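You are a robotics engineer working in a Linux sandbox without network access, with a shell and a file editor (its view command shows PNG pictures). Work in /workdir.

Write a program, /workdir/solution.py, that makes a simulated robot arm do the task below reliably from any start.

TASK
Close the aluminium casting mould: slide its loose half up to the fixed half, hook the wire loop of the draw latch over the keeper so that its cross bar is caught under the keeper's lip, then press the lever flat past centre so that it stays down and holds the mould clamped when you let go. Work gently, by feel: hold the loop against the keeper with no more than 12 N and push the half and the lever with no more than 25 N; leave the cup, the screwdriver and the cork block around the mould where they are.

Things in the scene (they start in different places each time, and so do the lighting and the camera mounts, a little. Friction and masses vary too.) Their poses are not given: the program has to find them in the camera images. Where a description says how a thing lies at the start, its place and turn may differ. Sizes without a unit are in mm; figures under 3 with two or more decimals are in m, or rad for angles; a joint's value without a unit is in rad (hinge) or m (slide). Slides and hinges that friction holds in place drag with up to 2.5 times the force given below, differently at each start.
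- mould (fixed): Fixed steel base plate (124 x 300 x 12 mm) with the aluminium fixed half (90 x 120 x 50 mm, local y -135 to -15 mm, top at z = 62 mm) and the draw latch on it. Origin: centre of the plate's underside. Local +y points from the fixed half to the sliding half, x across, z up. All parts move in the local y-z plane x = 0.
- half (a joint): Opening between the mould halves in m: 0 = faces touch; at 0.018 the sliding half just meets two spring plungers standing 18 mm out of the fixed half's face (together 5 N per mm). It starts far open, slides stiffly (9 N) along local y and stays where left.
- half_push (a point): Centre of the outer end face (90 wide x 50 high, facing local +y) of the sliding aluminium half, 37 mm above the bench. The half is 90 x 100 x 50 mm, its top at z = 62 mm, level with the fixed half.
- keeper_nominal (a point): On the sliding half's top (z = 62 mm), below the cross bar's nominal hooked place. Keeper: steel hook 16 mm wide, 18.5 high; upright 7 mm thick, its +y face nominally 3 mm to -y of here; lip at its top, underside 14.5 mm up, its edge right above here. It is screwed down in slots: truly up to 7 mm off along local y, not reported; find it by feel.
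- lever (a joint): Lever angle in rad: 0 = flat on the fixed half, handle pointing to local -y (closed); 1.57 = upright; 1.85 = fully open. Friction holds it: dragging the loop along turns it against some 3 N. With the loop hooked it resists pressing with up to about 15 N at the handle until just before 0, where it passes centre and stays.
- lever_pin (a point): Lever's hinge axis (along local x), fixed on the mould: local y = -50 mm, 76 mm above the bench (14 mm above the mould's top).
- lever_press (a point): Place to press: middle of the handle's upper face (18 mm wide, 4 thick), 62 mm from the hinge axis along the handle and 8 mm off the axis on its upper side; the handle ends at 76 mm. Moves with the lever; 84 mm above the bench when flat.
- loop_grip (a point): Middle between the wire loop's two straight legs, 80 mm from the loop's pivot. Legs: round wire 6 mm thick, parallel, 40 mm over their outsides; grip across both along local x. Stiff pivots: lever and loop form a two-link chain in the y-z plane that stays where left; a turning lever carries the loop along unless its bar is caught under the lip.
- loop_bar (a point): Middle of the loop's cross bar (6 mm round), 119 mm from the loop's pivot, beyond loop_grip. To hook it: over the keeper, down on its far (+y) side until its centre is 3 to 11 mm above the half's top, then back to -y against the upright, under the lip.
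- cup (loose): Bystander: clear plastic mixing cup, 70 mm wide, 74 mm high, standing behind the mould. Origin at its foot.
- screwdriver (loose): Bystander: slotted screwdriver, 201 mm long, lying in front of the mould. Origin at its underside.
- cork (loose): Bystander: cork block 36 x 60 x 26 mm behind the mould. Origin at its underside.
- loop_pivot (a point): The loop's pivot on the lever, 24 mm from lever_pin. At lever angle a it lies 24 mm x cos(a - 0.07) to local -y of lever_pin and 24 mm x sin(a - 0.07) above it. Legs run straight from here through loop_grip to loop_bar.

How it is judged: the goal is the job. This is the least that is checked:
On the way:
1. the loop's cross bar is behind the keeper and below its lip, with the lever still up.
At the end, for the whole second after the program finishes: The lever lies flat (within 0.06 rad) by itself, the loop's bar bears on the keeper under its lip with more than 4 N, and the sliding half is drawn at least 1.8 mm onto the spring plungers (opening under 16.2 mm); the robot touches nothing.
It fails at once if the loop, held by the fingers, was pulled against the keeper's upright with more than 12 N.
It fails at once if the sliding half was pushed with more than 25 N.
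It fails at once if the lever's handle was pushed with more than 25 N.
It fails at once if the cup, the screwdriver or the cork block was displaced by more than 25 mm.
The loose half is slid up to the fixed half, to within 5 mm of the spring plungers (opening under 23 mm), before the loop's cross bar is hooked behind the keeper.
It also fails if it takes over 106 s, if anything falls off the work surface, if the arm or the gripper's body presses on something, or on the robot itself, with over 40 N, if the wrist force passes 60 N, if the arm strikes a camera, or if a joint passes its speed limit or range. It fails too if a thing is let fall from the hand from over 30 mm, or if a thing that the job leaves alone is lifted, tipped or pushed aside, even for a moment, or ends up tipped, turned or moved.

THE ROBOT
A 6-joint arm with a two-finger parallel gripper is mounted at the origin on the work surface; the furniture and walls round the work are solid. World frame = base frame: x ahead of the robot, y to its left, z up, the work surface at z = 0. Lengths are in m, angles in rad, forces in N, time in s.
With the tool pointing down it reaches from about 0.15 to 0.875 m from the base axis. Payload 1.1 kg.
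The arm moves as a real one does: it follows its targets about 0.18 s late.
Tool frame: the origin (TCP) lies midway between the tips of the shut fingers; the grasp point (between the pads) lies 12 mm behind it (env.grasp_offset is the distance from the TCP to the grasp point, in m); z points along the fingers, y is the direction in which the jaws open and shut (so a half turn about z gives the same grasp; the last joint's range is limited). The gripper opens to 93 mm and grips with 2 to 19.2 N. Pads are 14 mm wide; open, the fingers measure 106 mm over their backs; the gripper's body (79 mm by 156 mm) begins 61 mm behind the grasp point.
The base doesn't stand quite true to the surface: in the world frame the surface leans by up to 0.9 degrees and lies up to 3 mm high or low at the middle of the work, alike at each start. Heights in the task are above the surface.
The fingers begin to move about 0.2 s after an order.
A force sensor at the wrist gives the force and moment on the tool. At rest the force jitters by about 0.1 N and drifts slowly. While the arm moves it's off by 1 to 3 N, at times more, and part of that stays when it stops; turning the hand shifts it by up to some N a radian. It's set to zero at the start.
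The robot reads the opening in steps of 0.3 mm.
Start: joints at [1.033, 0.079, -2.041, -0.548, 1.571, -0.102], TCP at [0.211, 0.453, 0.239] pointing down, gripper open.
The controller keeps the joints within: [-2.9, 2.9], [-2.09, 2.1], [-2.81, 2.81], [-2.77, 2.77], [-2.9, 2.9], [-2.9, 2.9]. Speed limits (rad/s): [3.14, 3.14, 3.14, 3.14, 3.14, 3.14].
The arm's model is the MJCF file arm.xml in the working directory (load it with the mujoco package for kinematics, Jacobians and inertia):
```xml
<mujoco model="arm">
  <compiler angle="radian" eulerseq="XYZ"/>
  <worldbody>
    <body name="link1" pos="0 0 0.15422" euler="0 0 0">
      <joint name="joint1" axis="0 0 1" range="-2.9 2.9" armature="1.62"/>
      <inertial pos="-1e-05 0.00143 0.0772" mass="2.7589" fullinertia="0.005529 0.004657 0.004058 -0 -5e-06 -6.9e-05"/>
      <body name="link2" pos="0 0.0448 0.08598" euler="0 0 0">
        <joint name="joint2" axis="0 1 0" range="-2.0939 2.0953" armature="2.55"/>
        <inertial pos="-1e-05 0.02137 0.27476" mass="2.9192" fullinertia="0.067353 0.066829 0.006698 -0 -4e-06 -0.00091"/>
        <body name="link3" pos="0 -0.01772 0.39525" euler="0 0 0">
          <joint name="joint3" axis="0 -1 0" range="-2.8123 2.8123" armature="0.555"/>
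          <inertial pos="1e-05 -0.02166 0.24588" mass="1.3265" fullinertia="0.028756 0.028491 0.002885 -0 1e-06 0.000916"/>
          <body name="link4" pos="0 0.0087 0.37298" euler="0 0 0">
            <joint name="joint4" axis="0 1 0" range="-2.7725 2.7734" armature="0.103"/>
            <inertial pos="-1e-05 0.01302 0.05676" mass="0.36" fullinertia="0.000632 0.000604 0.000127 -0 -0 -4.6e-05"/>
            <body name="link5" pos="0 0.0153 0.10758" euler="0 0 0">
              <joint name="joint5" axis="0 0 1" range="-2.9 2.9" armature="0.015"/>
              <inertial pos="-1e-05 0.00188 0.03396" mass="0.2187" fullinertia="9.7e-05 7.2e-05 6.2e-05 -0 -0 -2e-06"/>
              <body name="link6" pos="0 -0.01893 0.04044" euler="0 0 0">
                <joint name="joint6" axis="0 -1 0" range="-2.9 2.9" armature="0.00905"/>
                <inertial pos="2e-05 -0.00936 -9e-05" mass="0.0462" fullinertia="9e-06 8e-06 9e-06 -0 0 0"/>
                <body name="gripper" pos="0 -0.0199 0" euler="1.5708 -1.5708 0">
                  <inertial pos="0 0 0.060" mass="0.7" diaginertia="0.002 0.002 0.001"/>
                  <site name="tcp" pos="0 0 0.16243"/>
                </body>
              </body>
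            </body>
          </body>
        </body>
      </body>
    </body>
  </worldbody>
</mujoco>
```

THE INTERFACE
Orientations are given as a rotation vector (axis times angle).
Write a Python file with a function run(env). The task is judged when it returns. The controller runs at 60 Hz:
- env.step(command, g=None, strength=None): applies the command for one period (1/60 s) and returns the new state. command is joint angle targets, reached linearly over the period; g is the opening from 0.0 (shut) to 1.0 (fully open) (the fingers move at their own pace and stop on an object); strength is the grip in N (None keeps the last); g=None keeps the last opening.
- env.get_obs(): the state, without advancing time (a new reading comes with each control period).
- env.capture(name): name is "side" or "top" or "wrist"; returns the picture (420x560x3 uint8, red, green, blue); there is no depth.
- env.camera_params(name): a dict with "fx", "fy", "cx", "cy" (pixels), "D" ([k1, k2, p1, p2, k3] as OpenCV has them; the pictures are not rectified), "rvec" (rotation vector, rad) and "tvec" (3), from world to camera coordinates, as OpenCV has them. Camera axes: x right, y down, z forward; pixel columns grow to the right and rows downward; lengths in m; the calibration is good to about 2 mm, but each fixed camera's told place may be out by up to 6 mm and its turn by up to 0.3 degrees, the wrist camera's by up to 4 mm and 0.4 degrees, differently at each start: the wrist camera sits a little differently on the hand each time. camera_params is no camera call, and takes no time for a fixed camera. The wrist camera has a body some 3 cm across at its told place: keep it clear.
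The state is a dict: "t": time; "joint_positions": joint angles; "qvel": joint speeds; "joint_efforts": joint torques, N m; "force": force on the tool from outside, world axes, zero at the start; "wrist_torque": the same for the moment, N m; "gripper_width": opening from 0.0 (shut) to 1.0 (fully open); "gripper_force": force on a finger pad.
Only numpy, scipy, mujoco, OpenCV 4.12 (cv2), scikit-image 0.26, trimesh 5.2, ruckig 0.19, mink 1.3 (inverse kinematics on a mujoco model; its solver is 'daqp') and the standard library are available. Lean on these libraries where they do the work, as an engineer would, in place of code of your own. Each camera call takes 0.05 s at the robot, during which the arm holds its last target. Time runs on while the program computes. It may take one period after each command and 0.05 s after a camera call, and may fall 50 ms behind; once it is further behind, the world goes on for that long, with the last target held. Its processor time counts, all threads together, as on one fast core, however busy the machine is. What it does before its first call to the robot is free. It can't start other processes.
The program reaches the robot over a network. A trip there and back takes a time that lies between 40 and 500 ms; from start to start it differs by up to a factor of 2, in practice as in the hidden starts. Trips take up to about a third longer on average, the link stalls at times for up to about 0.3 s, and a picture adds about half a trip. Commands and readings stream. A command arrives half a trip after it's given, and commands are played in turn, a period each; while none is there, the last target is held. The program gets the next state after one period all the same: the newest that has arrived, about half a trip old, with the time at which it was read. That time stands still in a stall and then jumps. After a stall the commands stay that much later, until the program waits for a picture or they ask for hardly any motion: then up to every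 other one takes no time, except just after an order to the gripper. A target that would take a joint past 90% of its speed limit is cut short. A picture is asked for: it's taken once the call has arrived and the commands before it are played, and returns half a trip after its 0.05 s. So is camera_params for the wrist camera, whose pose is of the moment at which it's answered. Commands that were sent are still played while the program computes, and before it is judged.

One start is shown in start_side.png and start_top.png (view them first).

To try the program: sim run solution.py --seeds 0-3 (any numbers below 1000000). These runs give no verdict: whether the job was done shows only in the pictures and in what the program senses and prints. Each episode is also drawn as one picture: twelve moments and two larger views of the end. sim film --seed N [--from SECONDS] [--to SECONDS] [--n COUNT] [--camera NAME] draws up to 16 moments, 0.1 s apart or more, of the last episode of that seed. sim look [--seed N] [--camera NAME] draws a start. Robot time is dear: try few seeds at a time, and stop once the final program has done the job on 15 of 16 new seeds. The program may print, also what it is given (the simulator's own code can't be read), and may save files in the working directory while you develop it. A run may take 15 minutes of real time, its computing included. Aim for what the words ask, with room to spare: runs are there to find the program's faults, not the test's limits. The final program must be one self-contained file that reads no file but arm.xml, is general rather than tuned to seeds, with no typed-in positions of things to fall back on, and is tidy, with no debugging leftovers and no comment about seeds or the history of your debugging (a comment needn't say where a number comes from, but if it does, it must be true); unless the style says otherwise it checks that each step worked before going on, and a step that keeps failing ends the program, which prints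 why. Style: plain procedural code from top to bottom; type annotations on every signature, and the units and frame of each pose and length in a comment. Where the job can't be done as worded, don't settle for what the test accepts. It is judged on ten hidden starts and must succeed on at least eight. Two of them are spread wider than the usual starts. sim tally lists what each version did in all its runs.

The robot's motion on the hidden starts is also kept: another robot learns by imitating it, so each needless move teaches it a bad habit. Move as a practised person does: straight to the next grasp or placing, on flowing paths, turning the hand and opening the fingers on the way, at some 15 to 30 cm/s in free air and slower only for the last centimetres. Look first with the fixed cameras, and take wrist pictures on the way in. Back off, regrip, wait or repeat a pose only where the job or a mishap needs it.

View /workdir/start_side.png

View /workdir/start_top.png

```bash
cd /workdir; ls -la; cat arm.xml; sim --help; sim run --help; sim film --help; sim look --help; nproc; python --version
```

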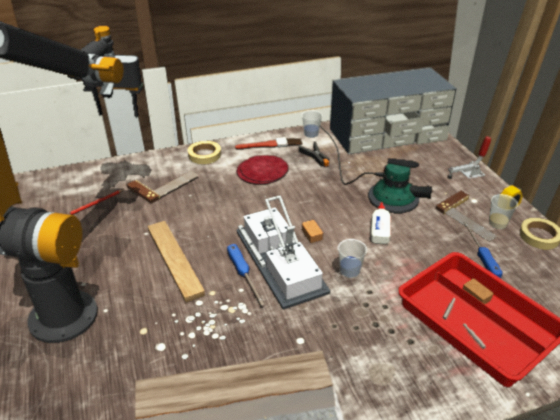

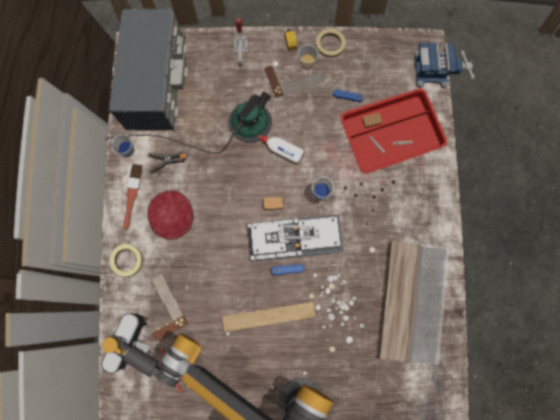

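```text
total 716
drwxr-xr-x  3 agent agent   4096 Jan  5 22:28 .
drwxr-xr-x 23 root  root    4096 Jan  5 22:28 ..
-rw-r--r--  1 agent agent   2072 Jan  1  1970 arm.xml
drwxr-xr-x  2 agent agent   4096 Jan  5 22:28 pics
-rw-r--r--  1 agent agent 381003 Jan  1  1970 start_side.png
-rw-r--r--  1 agent agent 331706 Jan  1  1970 start_top.png
<mujoco model="arm">
  <compiler angle="radian" eulerseq="XYZ"/>
  <worldbody>
    <body name="link1" pos="0 0 0.15422" euler="0 0 0">
      <joint name="joint1" axis="0 0 1" range="-2.9 2.9" armature="1.62"/>
      <inertial pos="-1e-05 0.00143 0.0772" mass="2.7589" fullinertia="0.005529 0.004657 0.004058 -0 -5e-06 -6.9e-05"/>
      <body name="link2" pos="0 0.0448 0.08598" euler="0 0 0">
        <joint name="joint2" axis="0 1 0" range="-2.0939 2.0953" armature="2.55"/>
        <inertial pos="-1e-05 0.02137 0.27476" mass="2.9192" fullinertia="0.067353 0.066829 0.006698 -0 -4e-06 -0.00091"/>
        <body name="link3" pos="0 -0.01772 0.39525" euler="0 0 0">
          <joint name="joint3" axis="0 -1 0" range="-2.8123 2.8123" armature="0.555"/>
          <inertial pos="1e-05 -0.02166 0.24588" mass="1.3265" fullinertia="0.028756 0.028491 0.002885 -0 1e-06 0.000916"/>
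          <body name="link4" pos="0 0.0087 0.37298" euler="0 0 0">
            <joint name="joint4" axis="0 1 0" range="-2.7725 2.7734" armature="0.103"/>
            <inertial pos="-1e-05 0.01302 0.05676" mass="0.36" fullinertia="0.000632 0.000604 0.000127 -0 -0 -4.6e-05"/>
            <body name="link5" pos="0 0.0153 0.10758" euler="0 0 0">
              <joint name="joint5" axis="0 0 1" range="-2.9 2.9" armature="0.015"/>
              <inertial pos="-1e-05 0.00188 0.03396" mass="0.2187" fullinertia="9.7e-05 7.2e-05 6.2e-05 -0 -0 -2e-06"/>
              <body name="link6" pos="0 -0.01893 0.04044" euler="0 0 0">
                <joint name="joint6" axis="0 -1 0" range="-2.9 2.9" armature="0.00905"/>
                <inertial pos="2e-05 -0.00936 -9e-05" mass="0.0462" fullinertia="9e-06 8e-06 9e-06 -0 0 0"/>
                <body name="gripper" pos="0 -0.0199 0" euler="1.5708 -1.5708 0">
                  <inertial pos="0 0 0.060" mass="0.7" diaginertia="0.002 0.002 0.001"/>
                  <site name="tcp" pos="0 0 0.16243"/>
                </body>
              </body>
            </body>
          </body>
        </body>
      </body>
    </body>
  </worldbody>
</mujoco>usage: sim [-h] {run,look,film,tally} ...

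positional arguments:
  {run,look,film,tally}

options:
  -h, --help            show this help message and exit
usage: sim run [-h] [--seeds SEEDS] [--film] program

positional arguments:
  program

options:
  -h, --help     show this help message and exit
  --seeds SEEDS
  --film
usage: sim film [-h] [--seed SEED] [--from START] [--to STOP] [--n N]
                [--camera CAMERA]

options:
  -h, --help       show this help message and exit
  --seed SEED
  --from START
  --to STOP
  --n N
  --camera CAMERA
usage: sim look [-h] [--seed SEED] [--camera CAMERA]

options:
  -h, --help       show this help message and exit
  --seed SEED
  --camera CAMERA
4
Python 3.13.15
```

```bash
cd /workdir; mkdir -p data; cat > cap.py <<'E'
import numpy as np, cv2, pickle, time, os
def run(env):
    d={}
    for n in ['side','top','wrist']:
        d[n]=env.capture(n); d[n+'_p']=env.camera_params(n)
        print(n, d[n+'_p'], env.get_obs()['t'])
    d['obs']=env.get_obs(); print(d['obs'], env.grasp_offset)
    print([a for a in dir(env) if not a.startswith('_')])
    pickle.dump(d,open('data/s_%d.pkl'%(time.time()*1000),'wb'))
E
time sim run cap.py --seeds 0-3; ls data pics
python -c "
import cv2
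a=cv2.imread('start_side.png')[170:320,200:380];b=cv2.imread('start_top.png')[160:310,205:385]
import numpy as np
cv2.imwrite('z.png',cv2.resize(np.hstack([a,b]),None,fx=4.5,fy=4.5,interpolation=cv2.INTER_CUBIC))"
```

View /workdir/z.png

```text
seed 0: ran (2.43 s)
  peaks (forces smoothed over 0.04 s; joint_speed as a share of its limit): {'wrist_N': 0.01, 'joint_speed': 0.0}
  printed:
    side {'fx': 552.7805406337321, 'fy': 552.7805406337321, 'cx': 287.16604998656027, 'cy': 209.66528849955142, 'D': array([-0.02790719,  0.        ,  0.        ,  0.        ,  0.        ]), 'rvec': array([ 2.1914254 , -0.4543517 ,  0.17955195]), 'tvec': array([-0.48397973,  0.26078904,  1.20424162])} 0.2167
    top {'fx': 524.5816432111267, 'fy': 524.5816432111267, 'cx': 287.53790324623077, 'cy': 219.89940788845047, 'D': array([-0.18658602,  0.        ,  0.        ,  0.        ,  0.        ]), 'rvec': array([ 2.14422141, -2.13836941,  0.16748015]), 'tvec': array([0.06165897, 0.57538292, 1.59461205])} 0.55
    wrist {'fx': 333.26831289610226, 'fy': 333.26831289610226, 'cx': 281.1273603527534, 'cy': 213.35026393507283, 'D': array([-0.06741371,  0.        ,  0.        ,  0.        ,  0.        ]), 'rvec': array([-2.80220331,  0.62031279,  0.08766461]), 'tvec': array([0.01265806, 0.44466959, 0.52202134])} 1.0333
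    {'t': 1.0333, 'joint_positions': array([ 1.03270827,  0.0792468 , -2.04170604, -0.54761974,  1.5708118 ,
           -0.10229939]), 'qvel': array([-3.78815037e-04, -8.02049199e-05, -2.11814871e-04,  3.31260631e-05,
            7.02846814e-05, -8.80437017e-05]), 'joint_efforts': array([-1.20879350e-01, -9.84646433e+00,  8.53060990e+00, -1.65866358e+00,
           -2.54561024e-02,  3.85943601e-03]), 'force': array([0.02880269, 0.01917368, 0.04519306]), 'wrist_torque': array([-0.0042923 , -0.00362401,  0.00354059]), 'gripper_force': 0.0, 'gripper_width': 0.9988079896907216} 0.0115
    ['IKError', 'camera_params', 'capture', 'get_obs', 'grasp_offset', 'step']
seed 1: ran (3.09 s)
  peaks (forces smoothed over 0.04 s; joint_speed as a share of its limit): {'wrist_N': 0.01, 'joint_speed': 0.0}
  printed:
    side {'fx': 552.7805406337321, 'fy': 552.7805406337321, 'cx': 287.16604998656027, 'cy': 209.66528849955142, 'D': array([-0.02790719,  0.        ,  0.        ,  0.        ,  0.        ]), 'rvec': array([ 2.22877721, -0.43536035,  0.1762208 ]), 'tvec': array([-0.49470393,  0.2365295 ,  1.22158916])} 0.3333
    top {'fx': 524.5816432111267, 'fy': 524.5816432111267, 'cx': 287.53790324623077, 'cy': 219.89940788845047, 'D': array([-0.18658602,  0.        ,  0.        ,  0.        ,  0.        ]), 'rvec': array([ 2.13287632, -2.17371829,  0.14815589]), 'tvec': array([0.05706502, 0.54009972, 1.60197541])} 0.7417
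    wrist {'fx': 333.26831289610226, 'fy': 333.26831289610226, 'cx': 281.1273603527534, 'cy': 213.35026393507283, 'D': array([-0.06741371,  0.        ,  0.        ,  0.        ,  0.        ]), 'rvec': array([-2.80220341,  0.62031238,  0.08766501]), 'tvec': array([0.01265526, 0.44466865, 0.52202367])} 1.6583
    {'t': 1.6583, 'joint_positions': array([ 1.03270598,  0.07925031, -2.0417072 , -0.54762241,  1.57081138,
           -0.10229982]), 'qvel': array([ 0.00023026,  0.00073442,  0.00123254, -0.00083647,  0.00037394,
            0.00083342]), 'joint_efforts': array([-0.12551627, -9.84789649,  8.51822635, -1.64434177, -0.01298432,
            0.01417225]), 'force': array([ 0.1389313 , -0.07093143, -0.17134648]), 'wrist_torque': array([ 0.00691551,  0.00155142, -0.00390226]), 'gripper_force': 0.0, 'gripper_width': 0.9988079896907216} 0.0115
    ['IKError', 'camera_params', 'capture', 'get_obs', 'grasp_offset', 'step']
seed 2: ran (2.8 s)
  peaks (forces smoothed over 0.04 s; joint_speed as a share of its limit): {'wrist_N': 0.01, 'joint_speed': 0.0}
  printed:
    side {'fx': 552.7805406337321, 'fy': 552.7805406337321, 'cx': 287.16604998656027, 'cy': 209.66528849955142, 'D': array([-0.02790719,  0.        ,  0.        ,  0.        ,  0.        ]), 'rvec': array([ 2.18682006, -0.43247657,  0.17809501]), 'tvec': array([-0.49690341,  0.28403699,  1.2112614 ])} 0.3083
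    top {'fx': 524.5816432111267, 'fy': 524.5816432111267, 'cx': 287.53790324623077, 'cy': 219.89940788845047, 'D': array([-0.18658602,  0.        ,  0.        ,  0.        ,  0.        ]), 'rvec': array([ 2.10797546, -2.17169246,  0.15663459]), 'tvec': array([0.06854321, 0.55833948, 1.62261855])} 0.7
    wrist {'fx': 333.26831289610226, 'fy': 333.26831289610226, 'cx': 281.1273603527534, 'cy': 213.35026393507283, 'D': array([-0.06741371,  0.        ,  0.        ,  0.        ,  0.        ]), 'rvec': array([-2.80220347,  0.62031263,  0.08766435]), 'tvec': array([0.01265057, 0.44466619, 0.52202655])} 1.3833
    {'t': 1.3833, 'joint_positions': array([ 1.03270706,  0.07924714, -2.04170549, -0.54762049,  1.57081095,
           -0.10229946]), 'qvel': array([ 6.21468365e-04, -1.86225235e-05, -1.26380374e-03, -2.23651353e-04,
           -6.56181810e-04, -4.77217366e-05]), 'joint_efforts': array([-1.29841994e-01, -9.83431833e+00,  8.51694491e+00, -1.65277334e+00,
           -4.10007314e-03,  5.17762407e-04]), 'force': array([ 0.11929212, -0.08640061,  0.06742738]), 'wrist_torque': array([ 0.00143227, -0.00350335, -0.00030511]), 'gripper_force': 0.0, 'gripper_width': 0.9988079896907216} 0.0115
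    ['IKError', 'camera_params', 'capture', 'get_obs', 'grasp_offset', 'step']
seed 3: ran (3.09 s)
  peaks (forces smoothed over 0.04 s; joint_speed as a share of its limit): {'wrist_N': 0.01, 'joint_speed': 0.0}
  printed:
    side {'fx': 552.7805406337321, 'fy': 552.7805406337321, 'cx': 287.16604998656027, 'cy': 209.66528849955142, 'D': array([-0.02790719,  0.        ,  0.        ,  0.        ,  0.        ]), 'rvec': array([ 2.21049656, -0.40153876,  0.21174996]), 'tvec': array([-0.50327009,  0.23812231,  1.21457256])} 0.3583
    top {'fx': 524.5816432111267, 'fy': 524.5816432111267, 'cx': 287.53790324623077, 'cy': 219.89940788845047, 'D': array([-0.18658602,  0.        ,  0.        ,  0.        ,  0.        ]), 'rvec': array([ 2.13354458, -2.16082968,  0.14728127]), 'tvec': array([0.05704597, 0.55514537, 1.62162344])} 0.7917
    wrist {'fx': 333.26831289610226, 'fy': 333.26831289610226, 'cx': 281.1273603527534, 'cy': 213.35026393507283, 'D': array([-0.06741371,  0.        ,  0.        ,  0.        ,  0.        ]), 'rvec': array([-2.80220363,  0.62031242,  0.08766477]), 'tvec': array([0.01265583, 0.44466787, 0.52202233])} 1.6417
    {'t': 1.6417, 'joint_positions': array([ 1.03270708,  0.0792493 , -2.04170665, -0.54762017,  1.5708087 ,
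           -0.10229752]), 'qvel': array([-5.24070413e-04, -2.10265904e-05, -5.84614648e-04, -2.24349158e-04,
           -8.84406245e-05, -2.19123035e-04]), 'joint_efforts': array([-1.27857184e-01, -9.84492876e+00,  8.51832453e+00, -1.67149648e+00,
           -1.69076244e-02, -2.51805627e-03]), 'force': array([-0.07242445,  0.00750697, -0.12959437]), 'wrist_torque': array([ 0.00884898, -0.00645871,  0.00255675]), 'gripper_force': 0.0, 'gripper_width': 0.9988079896907216} 0.0115
    ['IKError', 'camera_params', 'capture', 'get_obs', 'grasp_offset', 'step']
4 run
data:
s_1799188167433.pkl
s_1799188167486.pkl
s_1799188167579.pkl
s_1799188167709.pkl

pics:

real	0m4.742s
user	0m0.014s
sys	0m0.009s
```

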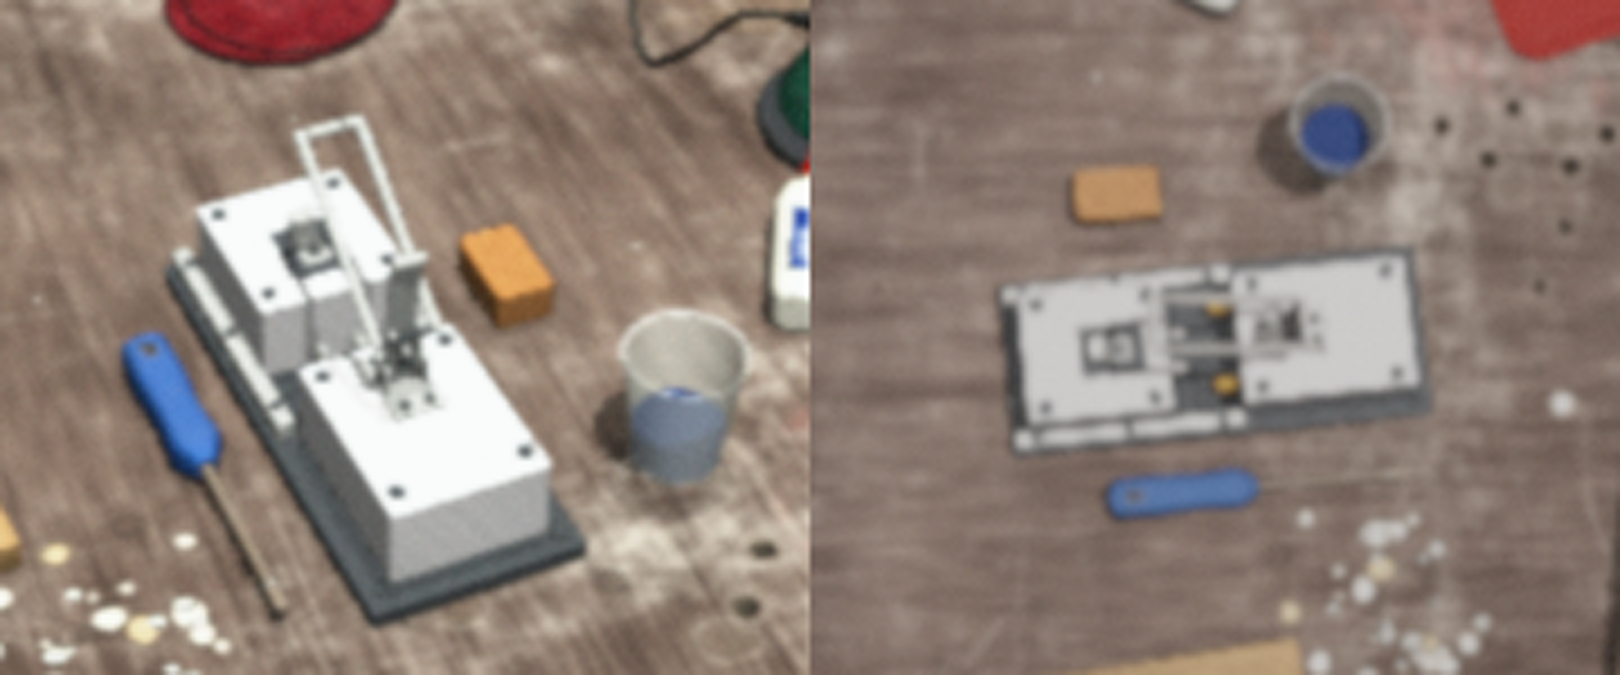

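```bash
cd /workdir; sim look --seed 5; sim look --seed 5 --camera side; sim look --seed 5 --camera foo; ls pics; sim tally
```

```text
picture: /workdir/pics/look_1.png
picture: /workdir/pics/look_2.png
look_1.png
look_2.png
version 1, cap.py: 4 runs, on seeds 0-3; peak wrist force 0 N, highest fall 0 mm, largest shift of a thing to be left alone 0 mm
The program as it stands hasn't run.
refused: cameras: side, top, wrist
```

```bash
cd /workdir; for s in $(seq 0 23); do sim look --seed $s --camera side; sim look --seed $s --camera top; done >/dev/null; python -c "
import cv2,numpy as np
print(cv2.imread('pics/look_1.png').shape,cv2.imread('pics/look_3.png').shape)
S=[cv2.imread('pics/look_%d.png'%(3+2*i)) for i in range(24)];T=[cv2.imread('pics/look_%d.png'%(4+2*i)) for i in range(24)]
for n,I in (('S',S),('T',T)):
  h,w=I[0].shape[:2];k=w/560
  C=[cv2.resize(a[int(140*k):int(350*k),int(170*k):int(420*k)],(325,273)) for a in I]
  cv2.imwrite('z%s.png'%n,np.vstack([np.hstack(C[6*r:6*r+6]) for r in range(4)]))
"
```

View /workdir/zS.png

View /workdir/zT.png

```text
[ WARN:0@0.011] global loadsave.cpp:275 findDecoder imread_('pics/look_3.png'): can't open/read file: check file path/integrity
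Traceback (most recent call last):
  File "<string>", line 3, in <module>
    print(cv2.imread('pics/look_1.png').shape,cv2.imread('pics/look_3.png').shape)
                                              ^^^^^^^^^^^^^^^^^^^^^^^^^^^^^^^^^^^
AttributeError: 'NoneType' object has no attribute 'shape'
```

```text
The path /workdir/zS.png does not exist. Please provide a valid path.
```

```text
The path /workdir/zT.png does not exist. Please provide a valid path.
```

```bash
cd /workdir; ls pics; sim look --seed 0 --camera side
```

```text
look_1.png
look_10.png
look_11.png
look_12.png
look_13.png
look_14.png
look_15.png
look_16.png
look_17.png
look_18.png
look_19.png
look_2.png
look_20.png
look_21.png
look_22.png
look_23.png
look_24.png
look_25.png
look_26.png
look_27.png
look_28.png
look_29.png
look_30.png
look_31.png
look_32.png
look_33.png
look_34.png
look_35.png
look_36.png
look_37.png
look_38.png
look_39.png
look_4.png
look_40.png
look_41.png
look_42.png
look_43.png
look_44.png
look_45.png
look_46.png
look_47.png
look_48.png
look_49.png
look_5.png
look_50.png
look_51.png
look_6.png
look_7.png
look_8.png
look_9.png
picture: /workdir/pics/look_52.png
```

```bash
cd /workdir; python -c "
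import cv2,numpy as np
print(cv2.imread('pics/look_1.png').shape,cv2.imread('pics/look_4.png').shape)
S=[cv2.imread('pics/look_%d.png'%(4+2*i)) for i in range(24)];T=[cv2.imread('pics/look_%d.png'%(5+2*i)) for i in range(24)]
for n,I in (('S',S),('T',T)):
  h,w=I[0].shape[:2];k=w/560
  C=[cv2.resize(a[int(140*k):int(350*k),int(170*k):int(420*k)],(325,273)) for a in I]
  cv2.imwrite('z%s.png'%n,np.vstack([np.hstack(C[6*r:6*r+6]) for r in range(4)]))
"
```

View /workdir/zS.png

View /workdir/zT.png

```text
(420, 560, 3) (420, 560, 3)
```

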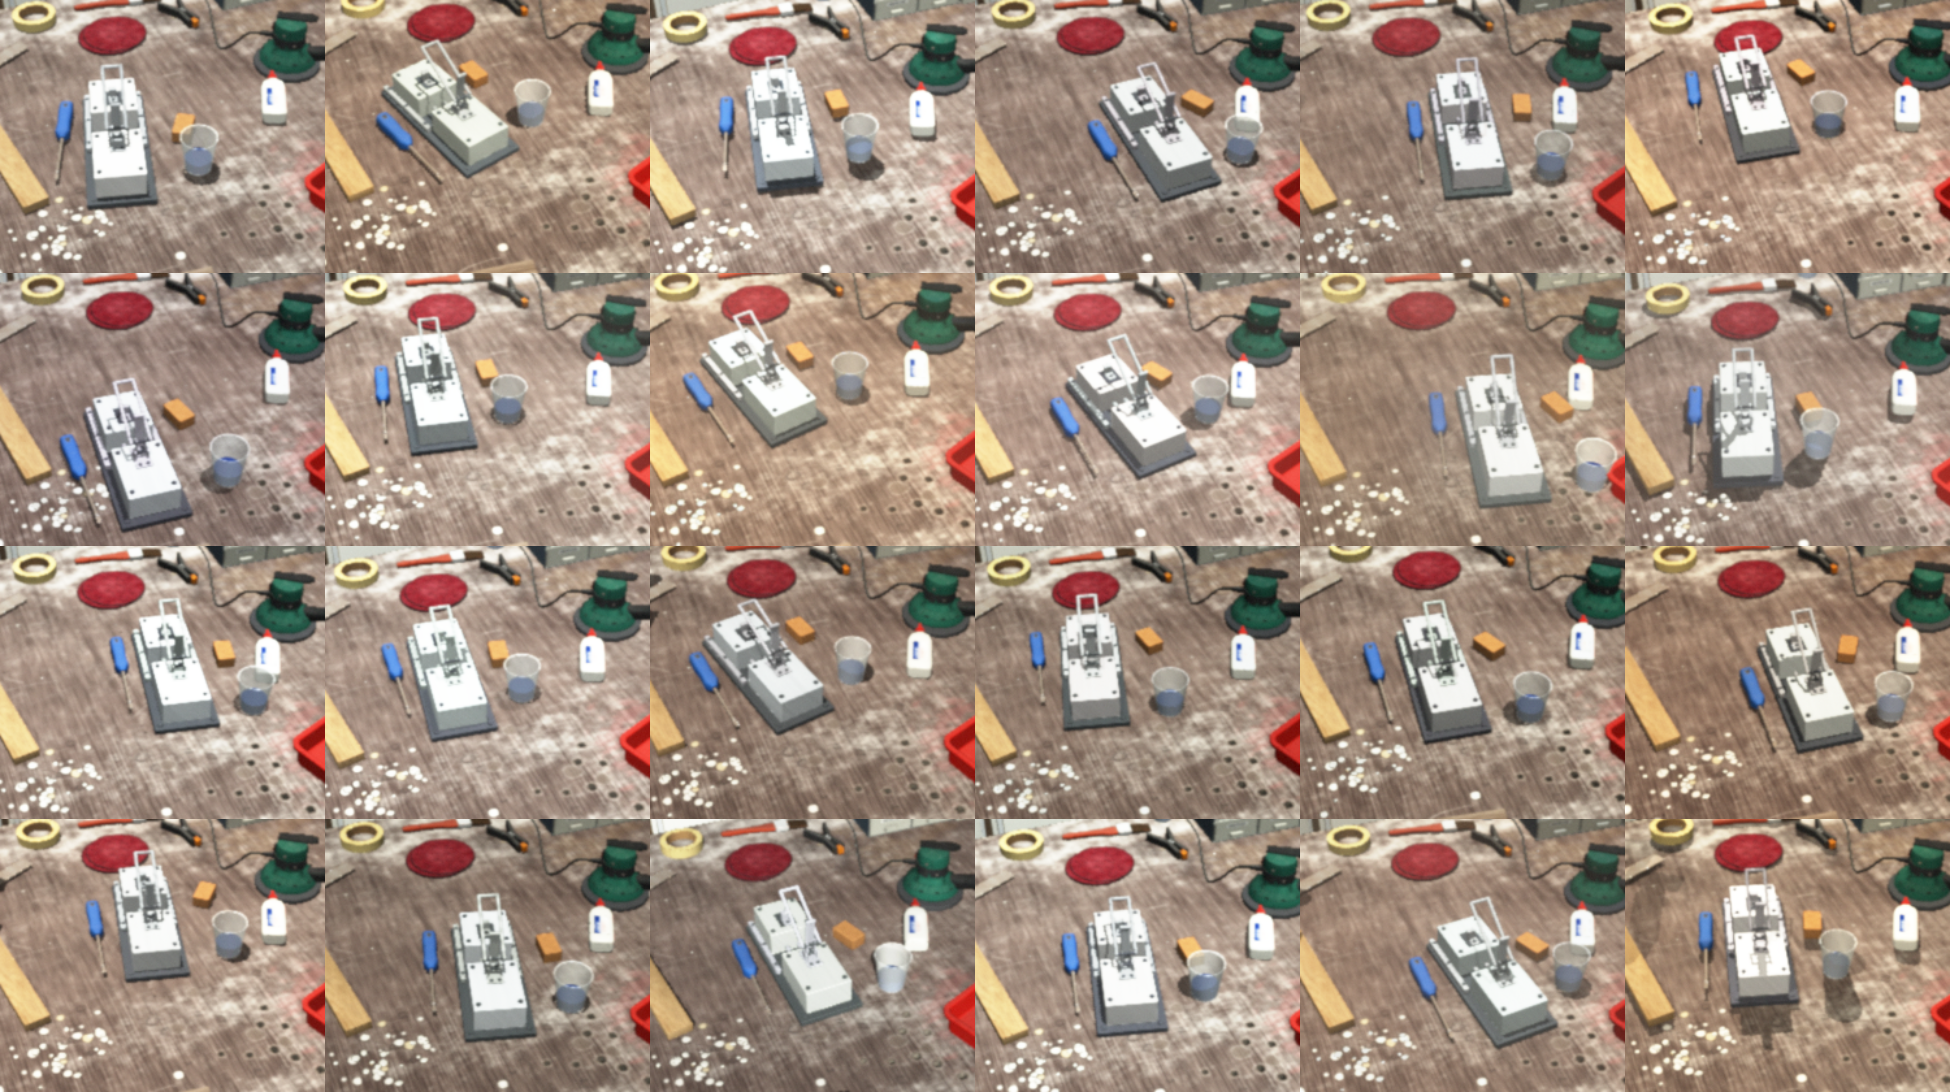

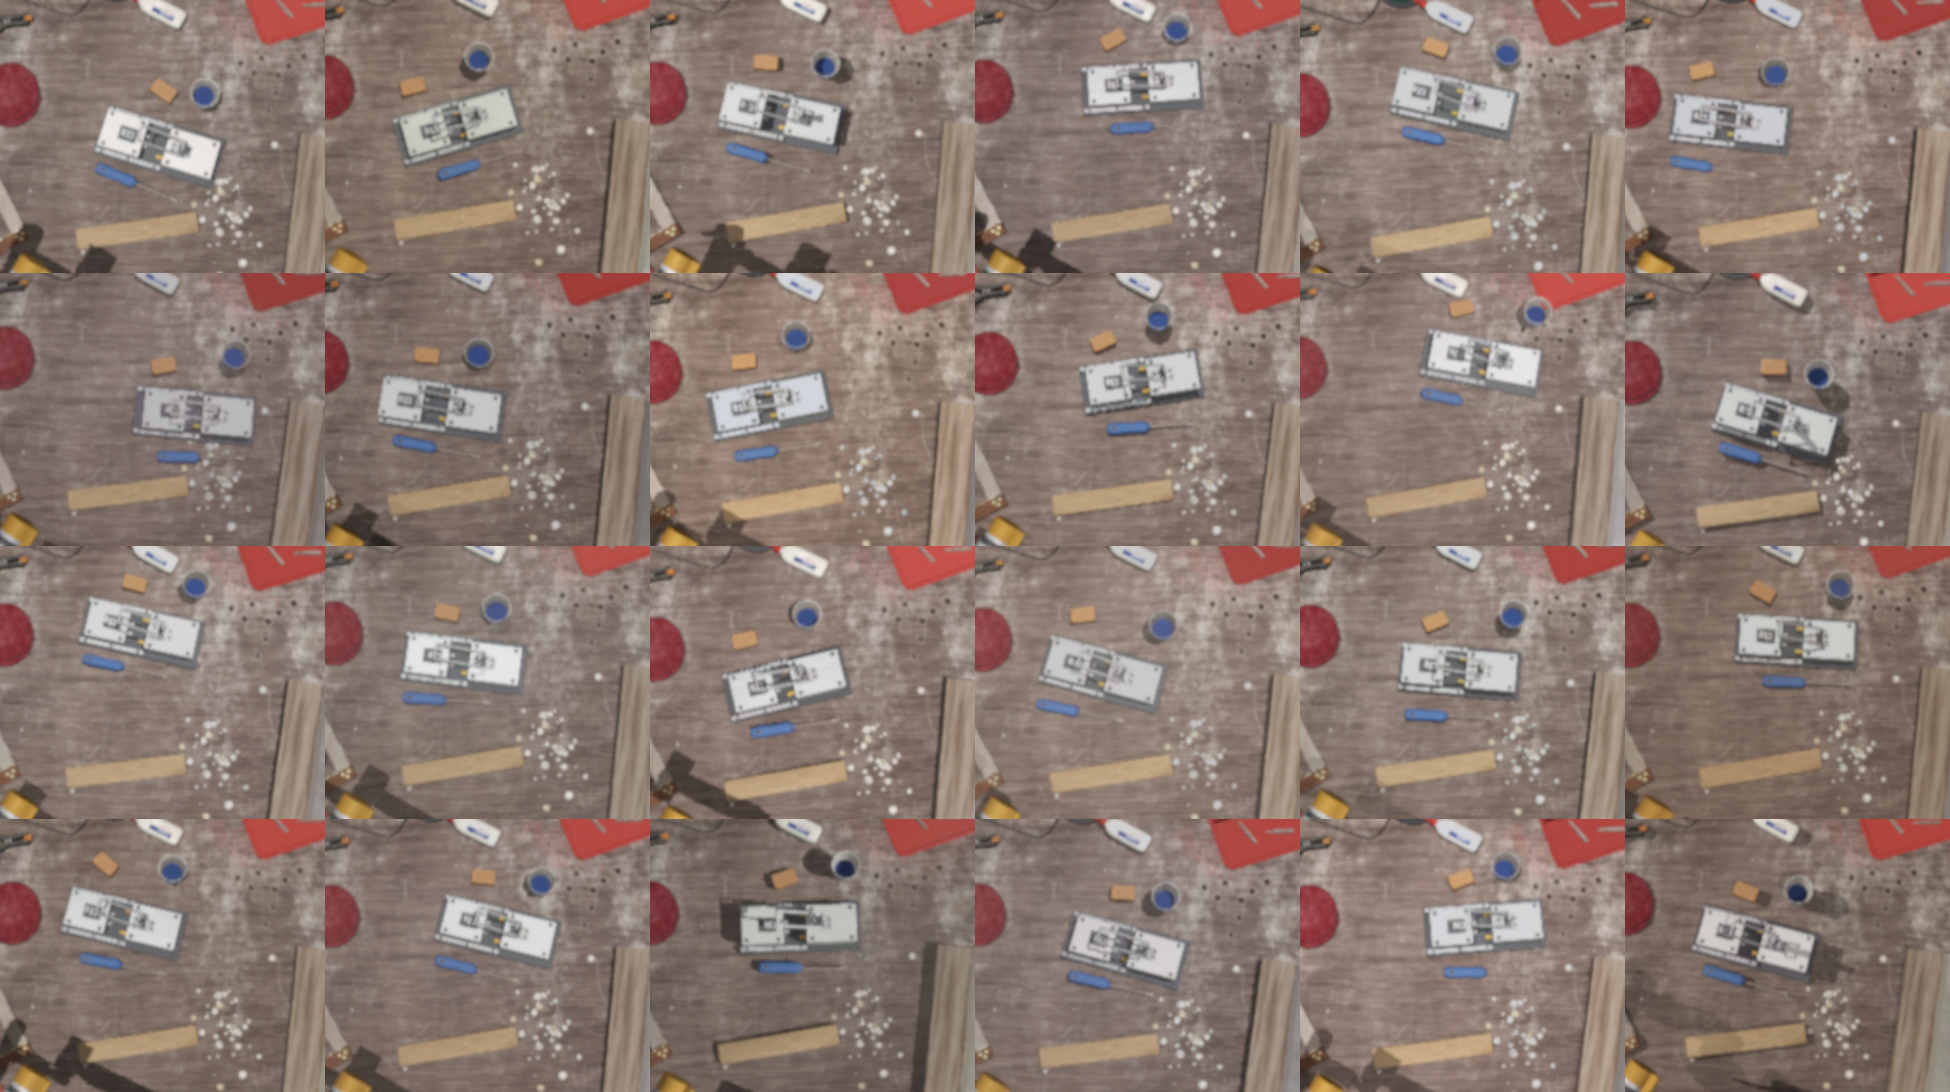

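```bash
cd /workdir; cat > t.py <<'E'
import pickle,glob,numpy as np,cv2,mujoco
np.set_printoptions(precision=4,suppress=True)
m=mujoco.MjModel.from_xml_path('arm.xml');D=mujoco.MjData(m)
for f in sorted(glob.glob('data/s_*')):
    d=pickle.load(open(f,'rb'))
    D.qpos[:]=d['obs']['joint_positions'];mujoco.mj_forward(m,D)
    R=D.site_xmat[0].reshape(3,3);p=D.site_xpos[0]
    for n in ['side','top','wrist']:
        c=d[n+'_p'];Rc=cv2.Rodrigues(c['rvec'])[0];pc=-Rc.T@c['tvec'];print(n,pc,Rc[2])
    print(p,'\n',R,'\ncam in tool',R.T@(pc-p),'\n',R.T@Rc.T)
cv2.imwrite('z.png',cv2.resize(d['wrist'][...,::-1],None,fx=2,fy=2))
E
python t.py
```

View /workdir/z.png

```text
side [ 0.1711 -0.9264  0.93  ] [ 0.2849  0.7361 -0.6141]
top [0.3222 0.0648 1.6642] [ 0.1544 -0.0009 -0.988 ]
wrist [0.2296 0.5224 0.3805] [-0.1162 -0.2476 -0.9619]
[0.2107 0.4527 0.2376] 
 [[ 0.4221  0.9065 -0.0013]
 [ 0.9065 -0.4221 -0.0022]
 [-0.0025 -0.0003 -1.    ]] 
cam in tool [ 0.0707 -0.0123 -0.1431] 
 [[-0.     -0.9626 -0.271 ]
 [ 1.      0.0001 -0.0006]
 [ 0.0006 -0.271   0.9626]]
side [ 0.194  -0.9265  0.948 ] [ 0.2781  0.7443 -0.6072]
top [0.3086 0.0465 1.6888] [ 0.1511  0.0032 -0.9885]
wrist [0.2296 0.5223 0.3805] [-0.1162 -0.2476 -0.9619]
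[0.2107 0.4527 0.2376] 
 [[ 0.4221  0.9065 -0.0013]
 [ 0.9065 -0.4221 -0.0022]
 [-0.0025 -0.0003 -1.    ]] 
cam in tool [ 0.0707 -0.0123 -0.1431] 
 [[-0.     -0.9626 -0.271 ]
 [ 1.      0.0001 -0.0006]
 [ 0.0006 -0.271   0.9626]]
side [ 0.1709 -0.9289  0.945 ] [ 0.2878  0.7308 -0.6189]
top [0.3237 0.0461 1.6835] [ 0.1398  0.0023 -0.9902]
wrist [0.2296 0.5224 0.3805] [-0.1162 -0.2476 -0.9619]
[0.2107 0.4527 0.2376] 
 [[ 0.4221  0.9065 -0.0013]
 [ 0.9065 -0.4221 -0.0022]
 [-0.0025 -0.0003 -1.    ]] 
cam in tool [ 0.0707 -0.0123 -0.1431] 
 [[-0.     -0.9626 -0.271 ]
 [ 1.      0.0001 -0.0006]
 [ 0.0006 -0.271   0.9626]]
side [ 0.189  -0.9214  0.953 ] [ 0.2702  0.7196 -0.6396]
top [0.3219 0.0541 1.6597] [ 0.1338 -0.0044 -0.991 ]
wrist [0.2296 0.5224 0.3805] [-0.1162 -0.2476 -0.9619]
[0.2107 0.4527 0.2376] 
 [[ 0.4221  0.9065 -0.0013]
 [ 0.9065 -0.4221 -0.0022]
 [-0.0025 -0.0003 -1.    ]] 
cam in tool [ 0.0707 -0.0123 -0.1431] 
 [[-0.     -0.9626 -0.271 ]
 [ 1.      0.0001 -0.0006]
 [ 0.0006 -0.271   0.9626]]
```

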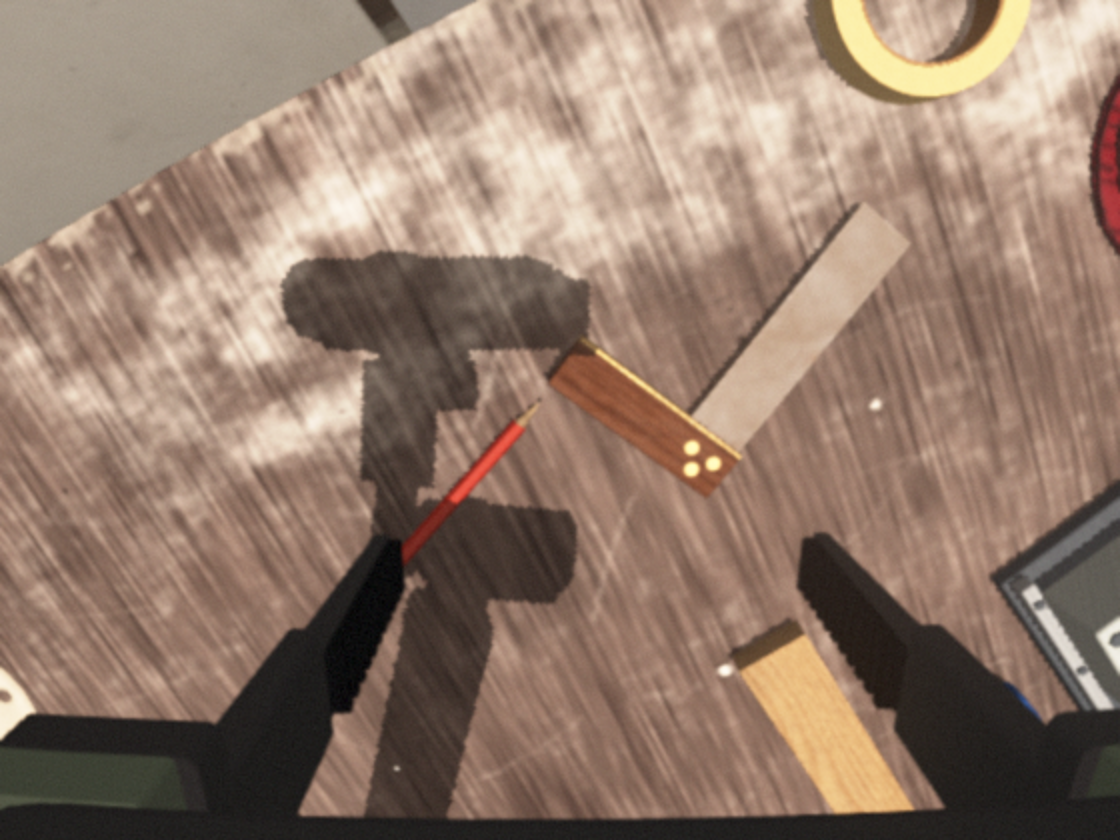

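```bash
cd /workdir; cat > lib0.py <<'E'
import numpy as np, cv2, mujoco, pickle, time
from scipy.spatial.transform import Rotation as Rot
cv2.setNumThreads(1)
M=mujoco.MjModel.from_xml_path('arm.xml');D=mujoco.MjData(M)
def fk(q):
    D.qpos[:]=q;mujoco.mj_kinematics(M,D);T=np.eye(4);T[:3,:3]=D.site_xmat[0].reshape(3,3);T[:3,3]=D.site_xpos[0]*1000;return T
def ik(T,q):
    q=q.copy();J=np.zeros((6,6))
    for i in range(20):
        C=fk(q);e=np.r_[(T[:3,3]-C[:3,3])/1000,cv2.Rodrigues(T[:3,:3]@C[:3,:3].T)[0].ravel()]
        if np.abs(e).max()<1e-6:break
        mujoco.mj_comPos(M,D);mujoco.mj_jacSite(M,D,J[:3],J[3:],0);q+=np.linalg.solve(J,e)
    return q
def proj(c,P):
    X=P@cv2.Rodrigues(c['rvec'])[0].T+c['tvec']*1000;x=X[...,:2]/X[...,2:];x=x*(1+c['D'][0]*(x**2).sum(-1,keepdims=True));return x*[c['fx'],c['fy']]+[c['cx'],c['cy']]
def coarse(d,dbg=False):
    s=4.;xs=np.arange(50,950,s);ys=np.arange(-500,550,s)
    G=np.stack(np.meshgrid(xs,ys,[62.]),-1)[:,:,0]
    uv=proj(d['top_p'],G).astype(np.float32);im=cv2.remap(d['top'][...,2].astype(np.float32),uv,None,1)
    r=np.arange(-42,43)*s;X,Y=np.meshgrid(r,r);res=[]
    for yaw in np.radians(np.arange(-180,180,4)):
        x=np.abs(X*np.cos(yaw)+Y*np.sin(yaw));y=-X*np.sin(yaw)+Y*np.cos(yaw)
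        w=(x<45)&(((y>-135)&(y<-15))|((y>38)&(y<135)))&~((x<16)&(y>-65)&(y<95))
        a=(x<66)&(abs(y)<156)
        t=(w/w.sum()-(a&~w)/(a&~w).sum()).astype(np.float32)
        sc=cv2.matchTemplate(im,t,cv2.TM_CCOEFF_NORMED);_,v,_,l=cv2.minMaxLoc(sc);res.append((v,xs[l[0]+42],ys[l[1]+42],yaw))
    res=np.array(res);b=res[res[:,0].argmax()]
    if dbg:print(b,res[np.cos(res[:,3]-b[3])<0.5,0].max())
    return b[1:]
def frame(x,y,yaw):
    T=np.eye(4);T[:3,:3]=Rot.from_rotvec([0,0,yaw]).as_matrix();T[:2,3]=x,y;return T
def tool(F,x,y,z,lean,flip=1):
    T=np.eye(4);T[:3,:3]=Rot.from_rotvec([-np.radians(lean),0,0]).as_matrix()@np.array([[0,flip,0],[flip,0,0],[0,0,-1.]]);T[:3,3]=x,y,z;return F@T
E
cat > t.py <<'E'
from lib0 import *
import glob
for f in sorted(glob.glob('data/s_*')):
    d=pickle.load(open(f,'rb'));t=time.time();coarse(d,1);print(time.time()-t)
for i in range(24):
    d['top']=cv2.imread('pics/look_%d.png'%(5+2*i))[...,::-1];coarse(d,1)
E
python t.py
```

```text
[ 5.6212610e-01  4.7800000e+02  4.8000000e+01 -2.7925268e-01] 0.4881114065647125
0.07453536987304688
[ 5.37296295e-01  5.38000000e+02  1.08000000e+02 -2.79252680e-01] 0.4670690596103668
0.06861186027526855
[5.62543988e-01 6.02000000e+02 1.20000000e+01 6.98131701e-02] 0.48566579818725586
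0.06874537467956543
[5.60840666e-01 4.98000000e+02 9.20000000e+01 2.79252680e-01] 0.47828209400177
0.06884026527404785
[ 5.6907475e-01  4.4600000e+02  3.6000000e+01 -3.4906585e-01] 0.4957663416862488
[5.60901284e-01 4.98000000e+02 9.20000000e+01 2.79252680e-01] 0.47826629877090454
[ 5.63230515e-01  5.18000000e+02  1.04000000e+02 -2.09439510e-01] 0.4825291931629181
[5.50969839e-01 5.86000000e+02 1.20000000e+01 6.98131701e-02] 0.4813903272151947
[ 5.5281949e-01  5.5400000e+02  4.8000000e+01 -2.7925268e-01] 0.4954066574573517
[ 5.86974561e-01  5.02000000e+02  1.60000000e+02 -1.39626340e-01] 0.5009240508079529
[ 5.21839797e-01  4.50000000e+02 -5.60000000e+01 -1.39626340e-01] 0.4740356206893921
[ 5.68644702e-01  4.74000000e+02  1.40000000e+02 -1.39626340e-01] 0.4980081021785736
[5.47316551e-01 4.82000000e+02 1.28000000e+02 1.39626340e-01] 0.48551446199417114
[5.62422514e-01 5.38000000e+02 1.20000000e+01 1.39626340e-01] 0.5102038383483887
[ 5.80121636e-01  5.82000000e+02 -2.80000000e+01 -2.09439510e-01] 0.5106380581855774
[ 5.64155698e-01  4.38000000e+02  5.20000000e+01 -3.49065850e-01] 0.49354836344718933
[ 5.24530053e-01  5.90000000e+02  7.20000000e+01 -2.79252680e-01] 0.46786630153656006
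[ 5.88723421e-01  5.18000000e+02  8.40000000e+01 -1.39626340e-01] 0.4970674514770508
[5.8739084e-01 4.6600000e+02 8.8000000e+01 2.0943951e-01] 0.5156986713409424
[ 5.63126445e-01  4.90000000e+02  1.08000000e+02 -2.79252680e-01] 0.46781912446022034
[ 5.77789366e-01  4.94000000e+02  3.20000000e+01 -1.39626340e-01] 0.5017236471176147
[ 6.22281432e-01  5.66000000e+02  4.00000000e+00 -6.98131701e-02] 0.5320199728012085
[ 6.1186552e-01  5.5000000e+02  1.2000000e+02 -2.7925268e-01] 0.5161027312278748
[ 6.09740198e-01  5.26000000e+02  0.00000000e+00 -2.79252680e-01] 0.5294313430786133
[  0.54660279 538.          56.           0.        ] 0.46038466691970825
[ 5.85602164e-01  4.82000000e+02  5.20000000e+01 -2.79252680e-01] 0.49356040358543396
[ 5.59608519e-01  5.34000000e+02 -3.20000000e+01  6.98131701e-02] 0.47535693645477295
[ 6.04164422e-01  4.98000000e+02  1.00000000e+02 -2.79252680e-01] 0.5408840775489807
```

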